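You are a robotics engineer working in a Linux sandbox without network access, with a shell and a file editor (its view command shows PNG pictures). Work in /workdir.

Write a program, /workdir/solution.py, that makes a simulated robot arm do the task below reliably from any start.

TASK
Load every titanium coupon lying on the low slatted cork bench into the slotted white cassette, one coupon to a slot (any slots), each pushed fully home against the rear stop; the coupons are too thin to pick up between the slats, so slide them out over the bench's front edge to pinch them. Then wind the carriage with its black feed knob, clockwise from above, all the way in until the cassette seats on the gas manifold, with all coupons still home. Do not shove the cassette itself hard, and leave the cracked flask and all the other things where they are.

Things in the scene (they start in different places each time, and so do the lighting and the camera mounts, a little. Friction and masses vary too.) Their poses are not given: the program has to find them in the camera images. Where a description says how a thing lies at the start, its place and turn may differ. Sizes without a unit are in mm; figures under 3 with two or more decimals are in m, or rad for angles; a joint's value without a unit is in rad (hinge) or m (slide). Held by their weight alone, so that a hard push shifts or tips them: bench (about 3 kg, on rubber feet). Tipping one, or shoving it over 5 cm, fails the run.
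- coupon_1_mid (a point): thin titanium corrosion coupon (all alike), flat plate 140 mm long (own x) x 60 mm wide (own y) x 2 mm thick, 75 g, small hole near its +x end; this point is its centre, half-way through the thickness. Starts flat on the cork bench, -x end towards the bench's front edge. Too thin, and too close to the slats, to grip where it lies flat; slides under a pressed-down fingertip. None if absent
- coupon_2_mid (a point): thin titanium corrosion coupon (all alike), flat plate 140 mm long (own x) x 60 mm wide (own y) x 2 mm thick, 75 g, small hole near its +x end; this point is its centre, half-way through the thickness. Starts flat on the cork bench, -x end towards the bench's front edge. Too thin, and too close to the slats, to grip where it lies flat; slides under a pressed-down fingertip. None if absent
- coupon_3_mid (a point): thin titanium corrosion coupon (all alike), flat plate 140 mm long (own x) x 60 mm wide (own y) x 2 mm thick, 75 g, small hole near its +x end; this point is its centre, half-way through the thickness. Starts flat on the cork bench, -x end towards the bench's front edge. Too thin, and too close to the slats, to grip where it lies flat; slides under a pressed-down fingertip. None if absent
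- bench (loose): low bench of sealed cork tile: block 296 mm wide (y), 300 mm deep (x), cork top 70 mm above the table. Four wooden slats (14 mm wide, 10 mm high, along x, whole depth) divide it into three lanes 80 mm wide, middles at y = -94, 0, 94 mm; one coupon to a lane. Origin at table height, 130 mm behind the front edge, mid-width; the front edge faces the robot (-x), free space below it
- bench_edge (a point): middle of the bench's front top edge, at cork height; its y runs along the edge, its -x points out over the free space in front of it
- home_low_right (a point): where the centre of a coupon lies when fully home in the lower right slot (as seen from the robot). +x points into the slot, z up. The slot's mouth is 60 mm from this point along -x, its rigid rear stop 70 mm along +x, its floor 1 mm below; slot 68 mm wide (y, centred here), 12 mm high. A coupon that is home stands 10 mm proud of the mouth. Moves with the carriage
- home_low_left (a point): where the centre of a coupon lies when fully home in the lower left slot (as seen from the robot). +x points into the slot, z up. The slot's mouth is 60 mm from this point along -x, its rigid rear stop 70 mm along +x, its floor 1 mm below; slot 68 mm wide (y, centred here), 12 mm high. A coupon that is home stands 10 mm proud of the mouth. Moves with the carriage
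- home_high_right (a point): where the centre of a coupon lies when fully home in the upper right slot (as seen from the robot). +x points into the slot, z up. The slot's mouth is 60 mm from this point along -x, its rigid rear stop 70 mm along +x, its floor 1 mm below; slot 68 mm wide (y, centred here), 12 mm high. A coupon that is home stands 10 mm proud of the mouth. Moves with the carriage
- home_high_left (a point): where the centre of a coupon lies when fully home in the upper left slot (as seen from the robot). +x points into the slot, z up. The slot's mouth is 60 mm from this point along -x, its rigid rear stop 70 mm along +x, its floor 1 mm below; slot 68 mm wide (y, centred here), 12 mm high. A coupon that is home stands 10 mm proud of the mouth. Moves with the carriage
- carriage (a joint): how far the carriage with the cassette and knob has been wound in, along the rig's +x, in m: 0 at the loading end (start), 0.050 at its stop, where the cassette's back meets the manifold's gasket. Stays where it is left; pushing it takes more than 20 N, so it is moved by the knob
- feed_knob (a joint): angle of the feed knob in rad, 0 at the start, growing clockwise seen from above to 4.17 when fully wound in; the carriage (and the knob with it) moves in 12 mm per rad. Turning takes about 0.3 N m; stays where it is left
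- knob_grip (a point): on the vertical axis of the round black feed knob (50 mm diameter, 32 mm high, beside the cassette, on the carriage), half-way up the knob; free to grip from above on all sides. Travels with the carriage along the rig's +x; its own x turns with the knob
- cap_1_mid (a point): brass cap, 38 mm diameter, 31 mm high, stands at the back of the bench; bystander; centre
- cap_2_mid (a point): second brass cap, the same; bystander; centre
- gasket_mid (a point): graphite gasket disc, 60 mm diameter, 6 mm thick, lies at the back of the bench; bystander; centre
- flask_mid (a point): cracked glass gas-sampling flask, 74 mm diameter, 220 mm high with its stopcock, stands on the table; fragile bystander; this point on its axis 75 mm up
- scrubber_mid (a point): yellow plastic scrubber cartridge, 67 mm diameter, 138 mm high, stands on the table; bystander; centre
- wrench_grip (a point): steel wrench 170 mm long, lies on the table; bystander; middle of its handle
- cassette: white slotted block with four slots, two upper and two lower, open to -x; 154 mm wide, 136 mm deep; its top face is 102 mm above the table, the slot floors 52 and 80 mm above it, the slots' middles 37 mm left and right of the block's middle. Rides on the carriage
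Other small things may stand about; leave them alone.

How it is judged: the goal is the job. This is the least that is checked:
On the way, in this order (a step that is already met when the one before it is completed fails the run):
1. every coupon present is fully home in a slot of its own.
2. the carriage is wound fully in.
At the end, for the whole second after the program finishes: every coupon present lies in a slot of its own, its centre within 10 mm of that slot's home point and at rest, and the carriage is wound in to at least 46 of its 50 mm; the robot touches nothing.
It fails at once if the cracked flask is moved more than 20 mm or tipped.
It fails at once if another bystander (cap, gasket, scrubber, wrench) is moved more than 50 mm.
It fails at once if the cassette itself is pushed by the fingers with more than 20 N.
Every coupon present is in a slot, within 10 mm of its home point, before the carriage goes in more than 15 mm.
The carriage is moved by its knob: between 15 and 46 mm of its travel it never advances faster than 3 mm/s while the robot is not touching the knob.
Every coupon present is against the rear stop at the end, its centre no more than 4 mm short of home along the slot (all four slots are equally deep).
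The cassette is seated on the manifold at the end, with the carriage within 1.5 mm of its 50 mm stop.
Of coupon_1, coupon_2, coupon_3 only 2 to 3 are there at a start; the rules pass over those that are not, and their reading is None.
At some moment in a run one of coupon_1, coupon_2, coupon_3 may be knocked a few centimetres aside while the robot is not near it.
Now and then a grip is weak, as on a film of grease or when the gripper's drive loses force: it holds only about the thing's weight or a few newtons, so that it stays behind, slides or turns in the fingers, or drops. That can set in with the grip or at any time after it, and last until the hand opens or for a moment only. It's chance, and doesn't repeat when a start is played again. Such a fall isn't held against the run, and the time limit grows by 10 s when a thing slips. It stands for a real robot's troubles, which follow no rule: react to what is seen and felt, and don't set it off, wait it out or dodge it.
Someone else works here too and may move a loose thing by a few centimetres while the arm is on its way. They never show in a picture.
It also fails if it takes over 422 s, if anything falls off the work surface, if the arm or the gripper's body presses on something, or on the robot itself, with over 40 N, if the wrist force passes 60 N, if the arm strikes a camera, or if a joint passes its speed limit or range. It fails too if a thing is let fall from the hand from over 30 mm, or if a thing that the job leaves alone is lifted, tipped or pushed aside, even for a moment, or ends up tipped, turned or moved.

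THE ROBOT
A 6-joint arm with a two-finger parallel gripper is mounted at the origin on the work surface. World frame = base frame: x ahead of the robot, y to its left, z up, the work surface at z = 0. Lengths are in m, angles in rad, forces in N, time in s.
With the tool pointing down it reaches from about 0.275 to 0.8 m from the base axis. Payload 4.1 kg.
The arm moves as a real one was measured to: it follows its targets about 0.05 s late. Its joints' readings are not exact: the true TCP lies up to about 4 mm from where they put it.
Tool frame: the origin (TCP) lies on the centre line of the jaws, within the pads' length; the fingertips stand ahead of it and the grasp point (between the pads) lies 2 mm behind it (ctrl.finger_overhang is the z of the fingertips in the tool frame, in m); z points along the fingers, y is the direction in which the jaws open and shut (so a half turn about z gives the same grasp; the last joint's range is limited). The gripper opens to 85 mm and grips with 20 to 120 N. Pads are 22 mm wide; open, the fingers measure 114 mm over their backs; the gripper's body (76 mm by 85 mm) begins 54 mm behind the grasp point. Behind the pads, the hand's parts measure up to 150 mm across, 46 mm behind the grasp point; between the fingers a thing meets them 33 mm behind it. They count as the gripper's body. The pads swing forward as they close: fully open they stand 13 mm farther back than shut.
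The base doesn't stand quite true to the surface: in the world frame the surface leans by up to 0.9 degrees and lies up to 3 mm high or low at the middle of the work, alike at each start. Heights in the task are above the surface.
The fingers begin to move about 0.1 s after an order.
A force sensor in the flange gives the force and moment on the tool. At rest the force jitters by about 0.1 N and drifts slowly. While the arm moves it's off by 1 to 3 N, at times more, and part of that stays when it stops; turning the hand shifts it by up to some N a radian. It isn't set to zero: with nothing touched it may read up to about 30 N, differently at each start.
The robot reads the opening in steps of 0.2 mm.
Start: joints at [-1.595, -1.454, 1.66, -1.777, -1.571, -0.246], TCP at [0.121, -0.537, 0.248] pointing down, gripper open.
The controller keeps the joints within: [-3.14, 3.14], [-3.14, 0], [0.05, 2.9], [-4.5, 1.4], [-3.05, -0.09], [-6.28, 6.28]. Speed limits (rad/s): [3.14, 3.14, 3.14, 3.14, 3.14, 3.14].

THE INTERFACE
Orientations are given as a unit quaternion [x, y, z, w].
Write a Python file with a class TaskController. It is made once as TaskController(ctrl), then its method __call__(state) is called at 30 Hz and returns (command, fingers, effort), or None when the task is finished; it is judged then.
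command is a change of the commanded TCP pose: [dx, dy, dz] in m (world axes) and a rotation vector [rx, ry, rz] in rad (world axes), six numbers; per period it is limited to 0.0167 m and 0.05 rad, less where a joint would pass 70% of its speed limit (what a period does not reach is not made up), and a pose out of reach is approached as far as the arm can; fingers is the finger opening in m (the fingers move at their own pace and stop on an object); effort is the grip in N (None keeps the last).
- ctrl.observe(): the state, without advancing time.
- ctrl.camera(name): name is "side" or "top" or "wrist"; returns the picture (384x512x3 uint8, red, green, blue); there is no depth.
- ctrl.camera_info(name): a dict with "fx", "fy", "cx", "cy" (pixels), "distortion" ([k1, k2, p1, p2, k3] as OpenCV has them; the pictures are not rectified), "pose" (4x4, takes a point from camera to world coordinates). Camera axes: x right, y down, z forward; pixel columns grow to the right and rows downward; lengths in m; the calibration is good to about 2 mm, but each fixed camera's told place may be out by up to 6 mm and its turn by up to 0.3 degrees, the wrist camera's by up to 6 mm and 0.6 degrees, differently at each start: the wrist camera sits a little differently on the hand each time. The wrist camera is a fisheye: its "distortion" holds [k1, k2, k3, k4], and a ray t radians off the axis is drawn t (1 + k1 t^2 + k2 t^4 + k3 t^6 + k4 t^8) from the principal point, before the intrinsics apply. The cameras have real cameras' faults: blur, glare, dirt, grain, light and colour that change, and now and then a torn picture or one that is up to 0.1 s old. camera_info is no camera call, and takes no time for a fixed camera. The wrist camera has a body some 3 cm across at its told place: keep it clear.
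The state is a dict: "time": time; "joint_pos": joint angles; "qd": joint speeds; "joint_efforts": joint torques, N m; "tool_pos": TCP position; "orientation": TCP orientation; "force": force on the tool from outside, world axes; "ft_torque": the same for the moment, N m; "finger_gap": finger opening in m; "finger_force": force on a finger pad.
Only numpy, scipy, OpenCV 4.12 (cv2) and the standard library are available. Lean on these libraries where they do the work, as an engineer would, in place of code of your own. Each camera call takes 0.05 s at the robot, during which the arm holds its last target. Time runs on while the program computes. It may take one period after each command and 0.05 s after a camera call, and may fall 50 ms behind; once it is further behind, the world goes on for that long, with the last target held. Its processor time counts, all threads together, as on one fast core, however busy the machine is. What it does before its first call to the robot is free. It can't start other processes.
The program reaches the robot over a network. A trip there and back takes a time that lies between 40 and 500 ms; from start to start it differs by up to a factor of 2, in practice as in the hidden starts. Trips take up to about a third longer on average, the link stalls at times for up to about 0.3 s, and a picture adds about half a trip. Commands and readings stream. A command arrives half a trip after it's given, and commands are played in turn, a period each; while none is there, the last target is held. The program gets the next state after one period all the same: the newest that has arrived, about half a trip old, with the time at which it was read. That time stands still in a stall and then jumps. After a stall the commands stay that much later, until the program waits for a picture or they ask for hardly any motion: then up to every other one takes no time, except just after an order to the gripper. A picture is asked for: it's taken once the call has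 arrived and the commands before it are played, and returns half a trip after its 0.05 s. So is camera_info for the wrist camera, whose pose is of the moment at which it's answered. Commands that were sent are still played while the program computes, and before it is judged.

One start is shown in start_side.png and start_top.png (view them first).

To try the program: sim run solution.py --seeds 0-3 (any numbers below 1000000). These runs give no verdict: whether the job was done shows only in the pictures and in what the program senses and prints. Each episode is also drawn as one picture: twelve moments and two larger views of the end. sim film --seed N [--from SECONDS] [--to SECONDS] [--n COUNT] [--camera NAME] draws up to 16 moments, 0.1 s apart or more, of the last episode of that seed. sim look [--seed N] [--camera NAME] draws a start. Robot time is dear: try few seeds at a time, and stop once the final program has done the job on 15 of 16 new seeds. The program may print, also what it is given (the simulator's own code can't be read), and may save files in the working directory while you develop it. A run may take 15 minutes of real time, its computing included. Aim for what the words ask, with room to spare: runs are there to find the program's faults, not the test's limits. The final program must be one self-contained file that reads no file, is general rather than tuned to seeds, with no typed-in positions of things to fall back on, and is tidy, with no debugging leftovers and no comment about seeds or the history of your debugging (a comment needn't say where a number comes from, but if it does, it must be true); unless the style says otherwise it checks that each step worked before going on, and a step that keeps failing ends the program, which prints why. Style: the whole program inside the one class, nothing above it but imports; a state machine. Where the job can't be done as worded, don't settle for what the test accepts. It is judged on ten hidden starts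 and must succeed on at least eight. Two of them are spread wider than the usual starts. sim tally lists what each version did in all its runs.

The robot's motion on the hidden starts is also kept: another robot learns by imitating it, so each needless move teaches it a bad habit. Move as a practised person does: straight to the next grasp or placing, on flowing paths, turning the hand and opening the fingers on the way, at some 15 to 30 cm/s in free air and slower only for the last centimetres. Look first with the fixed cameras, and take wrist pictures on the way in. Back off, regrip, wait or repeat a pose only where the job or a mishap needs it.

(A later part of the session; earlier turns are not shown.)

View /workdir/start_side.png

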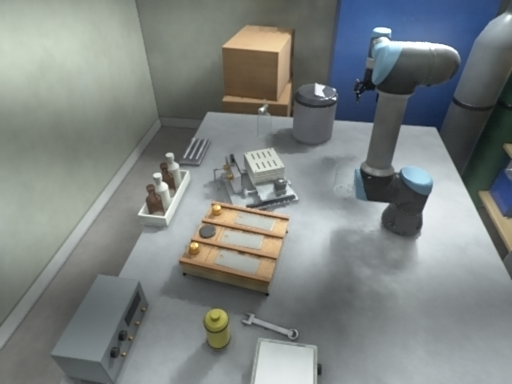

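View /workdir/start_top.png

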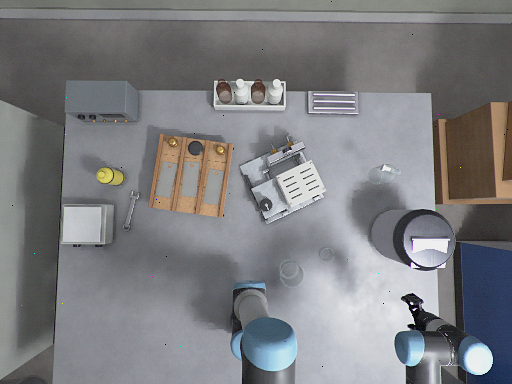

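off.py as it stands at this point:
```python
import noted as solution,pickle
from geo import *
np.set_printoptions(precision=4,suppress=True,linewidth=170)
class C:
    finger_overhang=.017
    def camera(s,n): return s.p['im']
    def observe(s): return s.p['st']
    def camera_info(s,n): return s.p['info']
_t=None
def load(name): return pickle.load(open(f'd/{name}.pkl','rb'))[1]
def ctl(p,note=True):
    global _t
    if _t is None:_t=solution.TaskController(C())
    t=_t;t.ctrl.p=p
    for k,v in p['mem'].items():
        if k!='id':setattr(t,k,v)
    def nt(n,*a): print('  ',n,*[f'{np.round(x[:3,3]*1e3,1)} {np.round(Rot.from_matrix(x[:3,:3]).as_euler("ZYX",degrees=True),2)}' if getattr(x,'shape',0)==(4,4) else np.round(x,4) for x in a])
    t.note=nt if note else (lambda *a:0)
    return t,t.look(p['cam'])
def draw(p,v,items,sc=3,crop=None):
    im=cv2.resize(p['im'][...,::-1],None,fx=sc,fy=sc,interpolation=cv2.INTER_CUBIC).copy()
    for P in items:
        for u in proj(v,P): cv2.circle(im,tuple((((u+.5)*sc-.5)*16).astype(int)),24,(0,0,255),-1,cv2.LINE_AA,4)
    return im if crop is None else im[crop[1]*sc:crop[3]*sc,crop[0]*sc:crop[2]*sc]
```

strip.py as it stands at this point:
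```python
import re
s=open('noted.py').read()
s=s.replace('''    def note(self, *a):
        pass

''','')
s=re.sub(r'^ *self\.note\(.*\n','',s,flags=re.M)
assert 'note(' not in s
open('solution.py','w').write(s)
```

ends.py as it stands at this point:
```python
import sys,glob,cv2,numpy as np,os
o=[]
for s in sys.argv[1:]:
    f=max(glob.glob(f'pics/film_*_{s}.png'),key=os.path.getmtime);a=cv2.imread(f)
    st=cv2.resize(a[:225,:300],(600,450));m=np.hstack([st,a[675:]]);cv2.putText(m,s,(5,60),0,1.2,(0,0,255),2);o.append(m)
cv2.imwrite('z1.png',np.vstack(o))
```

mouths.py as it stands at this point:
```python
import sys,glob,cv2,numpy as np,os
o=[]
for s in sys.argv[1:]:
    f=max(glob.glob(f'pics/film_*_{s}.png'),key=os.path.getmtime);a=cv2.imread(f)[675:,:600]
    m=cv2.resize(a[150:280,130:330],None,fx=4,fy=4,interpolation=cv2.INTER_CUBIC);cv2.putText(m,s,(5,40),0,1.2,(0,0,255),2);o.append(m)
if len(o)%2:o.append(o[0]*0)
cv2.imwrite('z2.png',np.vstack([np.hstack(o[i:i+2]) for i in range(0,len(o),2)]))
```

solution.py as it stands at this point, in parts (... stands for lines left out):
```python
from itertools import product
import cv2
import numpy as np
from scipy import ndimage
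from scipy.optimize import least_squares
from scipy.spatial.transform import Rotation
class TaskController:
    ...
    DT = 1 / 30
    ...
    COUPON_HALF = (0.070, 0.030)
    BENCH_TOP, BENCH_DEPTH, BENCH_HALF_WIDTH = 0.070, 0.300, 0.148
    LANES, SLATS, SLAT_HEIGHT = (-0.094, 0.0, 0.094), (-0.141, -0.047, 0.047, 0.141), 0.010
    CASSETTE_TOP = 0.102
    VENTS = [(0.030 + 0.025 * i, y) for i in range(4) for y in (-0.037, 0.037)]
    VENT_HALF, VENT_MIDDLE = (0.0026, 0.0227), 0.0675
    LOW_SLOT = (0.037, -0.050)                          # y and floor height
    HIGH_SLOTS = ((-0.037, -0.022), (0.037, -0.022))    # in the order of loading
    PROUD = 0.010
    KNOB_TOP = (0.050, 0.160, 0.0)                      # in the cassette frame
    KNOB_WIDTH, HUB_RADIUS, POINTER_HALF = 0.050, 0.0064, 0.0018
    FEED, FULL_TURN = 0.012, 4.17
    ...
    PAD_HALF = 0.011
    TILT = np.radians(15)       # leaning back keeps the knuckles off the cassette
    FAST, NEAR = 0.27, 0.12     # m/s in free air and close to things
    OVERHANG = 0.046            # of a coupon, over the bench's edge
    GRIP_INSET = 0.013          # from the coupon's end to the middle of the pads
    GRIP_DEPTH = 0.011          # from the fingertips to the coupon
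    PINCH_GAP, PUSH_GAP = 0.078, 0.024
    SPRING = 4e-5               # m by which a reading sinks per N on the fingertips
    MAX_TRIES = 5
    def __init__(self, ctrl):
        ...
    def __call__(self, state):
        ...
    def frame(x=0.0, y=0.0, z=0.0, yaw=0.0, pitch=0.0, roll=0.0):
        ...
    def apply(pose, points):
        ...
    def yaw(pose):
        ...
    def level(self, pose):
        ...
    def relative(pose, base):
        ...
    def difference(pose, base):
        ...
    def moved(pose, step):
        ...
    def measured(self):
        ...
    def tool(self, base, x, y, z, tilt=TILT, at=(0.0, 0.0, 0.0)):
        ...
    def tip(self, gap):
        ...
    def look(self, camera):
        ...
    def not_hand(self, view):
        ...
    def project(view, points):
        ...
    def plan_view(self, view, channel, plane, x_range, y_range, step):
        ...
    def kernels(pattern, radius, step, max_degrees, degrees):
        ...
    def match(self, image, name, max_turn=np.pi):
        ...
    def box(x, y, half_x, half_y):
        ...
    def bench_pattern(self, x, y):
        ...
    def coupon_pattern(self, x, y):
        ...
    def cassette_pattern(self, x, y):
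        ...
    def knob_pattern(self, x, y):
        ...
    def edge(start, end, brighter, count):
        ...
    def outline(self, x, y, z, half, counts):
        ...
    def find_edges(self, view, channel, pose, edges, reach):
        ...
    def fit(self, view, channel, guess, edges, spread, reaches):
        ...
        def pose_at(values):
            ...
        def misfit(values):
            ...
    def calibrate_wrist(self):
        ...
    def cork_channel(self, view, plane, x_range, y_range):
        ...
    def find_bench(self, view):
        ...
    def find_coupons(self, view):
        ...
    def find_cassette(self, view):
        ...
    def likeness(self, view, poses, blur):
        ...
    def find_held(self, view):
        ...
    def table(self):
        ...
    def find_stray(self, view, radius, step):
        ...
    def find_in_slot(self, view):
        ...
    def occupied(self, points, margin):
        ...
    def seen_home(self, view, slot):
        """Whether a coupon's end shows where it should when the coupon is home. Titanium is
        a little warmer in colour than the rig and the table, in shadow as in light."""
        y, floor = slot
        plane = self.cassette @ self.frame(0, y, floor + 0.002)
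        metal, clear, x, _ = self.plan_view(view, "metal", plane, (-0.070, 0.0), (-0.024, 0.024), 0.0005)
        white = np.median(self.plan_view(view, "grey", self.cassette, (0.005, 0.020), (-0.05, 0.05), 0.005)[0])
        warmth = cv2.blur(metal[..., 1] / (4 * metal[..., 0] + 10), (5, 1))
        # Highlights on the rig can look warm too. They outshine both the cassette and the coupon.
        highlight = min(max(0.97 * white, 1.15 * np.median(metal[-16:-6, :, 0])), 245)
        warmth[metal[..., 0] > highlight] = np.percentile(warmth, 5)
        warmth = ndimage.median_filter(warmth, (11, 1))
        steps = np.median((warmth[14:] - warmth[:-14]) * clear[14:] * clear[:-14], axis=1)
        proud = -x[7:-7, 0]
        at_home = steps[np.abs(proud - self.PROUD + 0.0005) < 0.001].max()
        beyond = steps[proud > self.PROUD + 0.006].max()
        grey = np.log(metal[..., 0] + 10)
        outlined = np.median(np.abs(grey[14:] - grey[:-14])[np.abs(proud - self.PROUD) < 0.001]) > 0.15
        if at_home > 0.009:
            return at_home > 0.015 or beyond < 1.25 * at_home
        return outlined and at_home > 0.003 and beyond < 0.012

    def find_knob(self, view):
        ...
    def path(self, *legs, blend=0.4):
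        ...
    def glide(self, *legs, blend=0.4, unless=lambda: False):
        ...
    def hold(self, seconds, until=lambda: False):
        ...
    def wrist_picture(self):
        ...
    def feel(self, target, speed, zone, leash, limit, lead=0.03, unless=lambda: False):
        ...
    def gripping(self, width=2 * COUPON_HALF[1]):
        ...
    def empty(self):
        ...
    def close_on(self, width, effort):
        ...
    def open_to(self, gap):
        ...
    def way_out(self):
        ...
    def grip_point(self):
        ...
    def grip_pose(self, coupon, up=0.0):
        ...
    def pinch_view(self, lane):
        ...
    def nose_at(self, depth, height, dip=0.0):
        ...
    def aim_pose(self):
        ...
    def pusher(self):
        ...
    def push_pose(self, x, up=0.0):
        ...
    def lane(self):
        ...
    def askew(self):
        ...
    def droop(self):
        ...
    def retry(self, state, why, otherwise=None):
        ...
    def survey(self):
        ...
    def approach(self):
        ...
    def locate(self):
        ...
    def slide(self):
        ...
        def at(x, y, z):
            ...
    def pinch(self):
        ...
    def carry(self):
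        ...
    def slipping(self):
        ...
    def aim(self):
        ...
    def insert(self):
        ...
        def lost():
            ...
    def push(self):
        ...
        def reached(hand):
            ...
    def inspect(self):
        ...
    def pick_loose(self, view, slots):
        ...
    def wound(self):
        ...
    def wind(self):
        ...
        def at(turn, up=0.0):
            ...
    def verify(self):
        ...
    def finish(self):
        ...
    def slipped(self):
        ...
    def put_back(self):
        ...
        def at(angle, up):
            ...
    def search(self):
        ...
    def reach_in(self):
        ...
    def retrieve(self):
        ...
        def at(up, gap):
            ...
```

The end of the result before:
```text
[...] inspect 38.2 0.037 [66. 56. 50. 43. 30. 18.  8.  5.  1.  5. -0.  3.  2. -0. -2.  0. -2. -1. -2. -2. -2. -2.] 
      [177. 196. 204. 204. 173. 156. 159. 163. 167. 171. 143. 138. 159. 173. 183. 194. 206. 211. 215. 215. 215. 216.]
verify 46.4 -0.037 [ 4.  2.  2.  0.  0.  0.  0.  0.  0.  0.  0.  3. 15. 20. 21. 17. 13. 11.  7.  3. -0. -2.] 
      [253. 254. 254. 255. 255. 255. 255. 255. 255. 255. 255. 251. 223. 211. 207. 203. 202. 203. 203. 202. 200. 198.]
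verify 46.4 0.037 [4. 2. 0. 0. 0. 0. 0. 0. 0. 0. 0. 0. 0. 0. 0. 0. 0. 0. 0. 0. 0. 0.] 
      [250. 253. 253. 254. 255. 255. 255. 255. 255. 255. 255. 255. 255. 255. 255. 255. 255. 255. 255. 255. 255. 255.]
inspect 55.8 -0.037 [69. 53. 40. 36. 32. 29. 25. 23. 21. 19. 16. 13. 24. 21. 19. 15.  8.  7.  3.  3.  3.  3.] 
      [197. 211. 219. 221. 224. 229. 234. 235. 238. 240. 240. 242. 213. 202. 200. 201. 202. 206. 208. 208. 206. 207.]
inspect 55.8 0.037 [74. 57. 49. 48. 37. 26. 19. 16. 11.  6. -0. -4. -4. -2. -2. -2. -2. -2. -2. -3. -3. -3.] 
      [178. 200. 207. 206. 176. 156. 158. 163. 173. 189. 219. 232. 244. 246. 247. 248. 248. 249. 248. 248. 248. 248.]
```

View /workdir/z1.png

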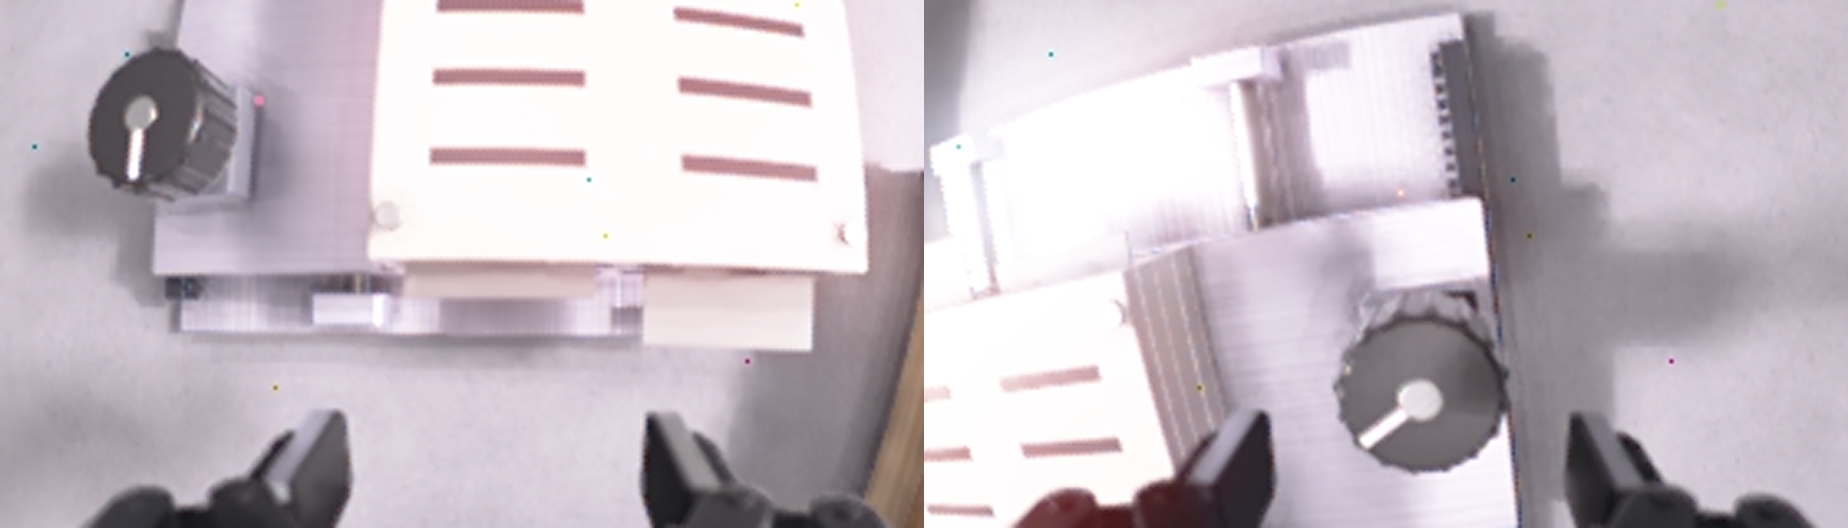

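```bash
cd /workdir && cat > t16.py <<'E'
from off import *
import glob,os
a=.07
R=[]
for f in sorted(glob.glob('d/[01]*.pkl'),key=os.path.getmtime)[5:]:
    n=f[2:-4]
    for p in load(n):
        if p['tag'].split()[0] in('inspect','verify'):
            t,v=ctl(p,False)
            if p['tag'][0]=='v':
                if 'pushed_again' not in p['mem']:t.turned=0
                t.find_knob(v)
            if not t.find_cassette(v):continue
            white=np.median(t.plan_view(v,"grey",t.cassette,(0.005,0.020),(-0.05,0.05),0.005)[0])
            for sl in t.loaded:
                L=[];t.note=lambda *a:L.append(a);ok=t.seen_home(v,sl);y,floor=sl
                P=np.arange(.016,.06,.001)
                S=t.likeness(v,np.array([t.cassette@t.frame(-.011,y+s,floor+.001,tn)@np.diag([(q-.011)/.14,1,1,1])@t.frame(-a) for q in P for s in np.arange(-.004,.0041,.001) for tn in(0,)]),1.0).reshape(len(P),-1).max(1)
                R.append((ok,S.max(),n,p['tag'],sl,int(P[S.argmax()]*1e3),int(white),bool(L[-1][5]),round(float(L[-1][3]),3)))
print('judged home, highest outline scores');[print(r[1].round(2),*r[2:]) for r in sorted([r for r in R if r[0]],key=lambda r:-r[1])[:12]]
print('judged out');[print(r[1].round(2),*r[2:]) for r in R if not r[0]]
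print('burnt',[(r[2],r[3],r[0],r[7]) for r in R if r[6]>240], len(R))
E
python3 t16.py
```

```text
judged home, highest outline scores
0.77 083658_8984 verify 71.8 (-0.037, -0.022) 44 129 False 0.05
0.73 101314_25782 inspect 38.2 (-0.037, -0.022) 26 253 False 0.014
0.68 101314_25782 inspect 38.2 (0.037, -0.022) 21 253 True 0.038
0.68 083356_705 verify 63.7 (0.037, -0.022) 55 159 True 0.032
0.66 084614_26326 verify 59.8 (-0.037, -0.022) 36 123 False 0.038
0.65 095810_23847 inspect 54.3 (0.037, -0.022) 59 156 True 0.05
0.65 085542_12914 inspect 126.6 (0.037, -0.022) 21 219 True 0.029
0.65 083658_21956 verify 46.0 (-0.037, -0.022) 22 227 False 0.017
0.63 101314_25782 inspect 55.8 (-0.037, -0.022) 23 252 False 0.018
0.63 085542_12914 inspect 126.6 (0.037, -0.05) 21 219 False 0.029
0.62 090538_15450 verify 104.9 (-0.037, -0.022) 35 203 True 0.017
0.62 083356_705 verify 58.1 (0.037, -0.022) 20 124 True 0.045
judged out
0.48 083658_8235 inspect 55.5 (0.037, -0.05) 20 186 False -0.002
0.87 083658_8235 inspect 55.5 (0.037, -0.022) 27 186 True 0.003
0.33 083658_8235 verify 63.4 (0.037, -0.05) 58 194 False 0.005
0.7 083658_8235 verify 63.4 (0.037, -0.022) 26 194 False -0.001
0.57 083658_8984 inspect 63.5 (0.037, -0.022) 17 138 True 0.009
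0.57 083947_14803 inspect 53.2 (0.037, -0.05) 16 185 False 0.002
0.83 083947_14803 inspect 53.2 (-0.037, -0.022) 31 185 False -0.003
0.83 083947_14803 inspect 53.2 (0.037, -0.022) 21 185 False 0.001
0.67 083947_14803 verify 61.1 (0.037, -0.05) 16 174 False 0.004
0.75 083947_14803 verify 61.1 (-0.037, -0.022) 29 174 False -0.001
0.49 083947_14803 verify 61.1 (0.037, -0.022) 59 174 False 0.005
0.66 084113_50312 inspect 59.7 (0.037, -0.05) 33 213 False -0.0
0.62 084113_50312 inspect 59.7 (-0.037, -0.022) 16 213 False 0.003
0.81 084113_50312 inspect 59.7 (0.037, -0.022) 40 213 False 0.001
0.7 084113_50312 verify 68.0 (0.037, -0.05) 33 164 False 0.001
0.57 084113_50312 verify 68.0 (-0.037, -0.022) 16 164 False 0.005
0.47 084113_50312 verify 68.0 (0.037, -0.022) 59 164 False 0.002
0.92 084614_8235 inspect 59.7 (-0.037, -0.022) 39 170 True -0.001
0.65 084928_22798 inspect 125.1 (0.037, -0.05) 26 168 False -0.006
0.45 084928_22798 inspect 125.1 (0.037, -0.022) 20 168 False -0.005
0.56 095447_37241 inspect 45.4 (-0.037, -0.022) 26 196 False -0.002
0.64 095810_23847 verify 45.2 (-0.037, -0.022) 43 104 False 0.007
0.55 095810_37241 inspect 45.4 (-0.037, -0.022) 26 196 False -0.003
0.37 101314_25782 verify 46.4 (-0.037, -0.022) 23 255 False 0.0
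0.46 101314_25782 verify 46.4 (0.037, -0.022) 16 255 False 0.0
burnt [('101314_25782', 'inspect 38.2', np.True_, False), ('101314_25782', 'inspect 38.2', np.True_, True), ('101314_25782', 'verify 46.4', np.False_, False), ('101314_25782', 'verify 46.4', np.False_, False), ('101314_25782', 'inspect 55.8', np.True_, False), ('101314_25782', 'inspect 55.8', np.True_, True)] 135
```

```bash
cd /workdir && python3 - <<'E'
s=open('noted.py').read()
def r(a,b):
    global s
    assert s.count(a)==1,(s.count(a),a)
    s=s.replace(a,b)
r('''        warmth = cv2.blur(''','''        if white > 240:
            return False        # the glow of a burnt-out cassette tints all around it; only touch can tell
        warmth = cv2.blur(''')
open('noted.py','w').write(s)
E
python3 strip.py; awk 'length>120' solution.py; md5sum solution.py; sim run solution.py --seeds 214,134-137 | grep -v -e drawn -e printed; sim tally | tail -1; sed -i 's/a\[150:280,130:330\],None,fx=4,fy=4/a[140:290,130:390],None,fx=3.4,fy=3.4/' mouths.py; python3 ends.py 134 135 136 137; python3 mouths.py 214 134 135 136 137
```

View /workdir/z1.png

View /workdir/z2.png

```text
2e0c486acae695ac3f812ef6ffb5e36a  solution.py
seed 214: ran (60.25 s, 1.42 s of it while the program computed)
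  peaks (forces smoothed over 0.04 s; joint_speed as a share of its limit): {'wrist_N': 21.94, 'joint_speed': 0.41}; upsets: ['coupon_3 knocked at 23.4 s']
    38.4 s: a coupon does not look home.
    44.4 s: a coupon does not look home.
    Done: 2 coupons home, carriage in by 50.0 mm.
seed 134: ran (71.52 s, 1.98 s of it while the program computed)
  peaks (forces smoothed over 0.04 s; joint_speed as a share of its limit): {'wrist_N': 19.35, 'joint_speed': 0.5}; upsets: ['coupon_1 knocked at 10.1 s']
    28.1 s: the coupon did not slide far enough.
    36.6 s: the coupon slips in the fingers.
    64.1 s: a coupon does not look home.
    Done: 2 coupons home, carriage in by 50.1 mm.
seed 135: ran (48.03 s, 1.93 s of it while the program computed)
  peaks (forces smoothed over 0.04 s; joint_speed as a share of its limit): {'wrist_N': 17.76, 'joint_speed': 0.41}
    Done: 2 coupons home, carriage in by 50.0 mm.
seed 136: ran (44.97 s, 1.76 s of it while the program computed)
  peaks (forces smoothed over 0.04 s; joint_speed as a share of its limit): {'wrist_N': 20.1, 'joint_speed': 0.41}
    Done: 2 coupons home, carriage in by 49.8 mm.
seed 137: ran (85.96 s, 1.88 s of it while the program computed)
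  peaks (forces smoothed over 0.04 s; joint_speed as a share of its limit): {'wrist_N': 18.46, 'joint_speed': 0.4}
    12.0 s: the coupon slips in the fingers.
    63.1 s: a coupon does not look home.
    70.0 s: a coupon does not look home.
    Done: 3 coupons home, carriage in by 50.0 mm.
5 run
version 32, solution.py as it stands: 5 runs, on seeds 134-137,214; peak wrist force 22 N, highest fall 2 mm, largest shift of a thing to be left alone 0 mm
```

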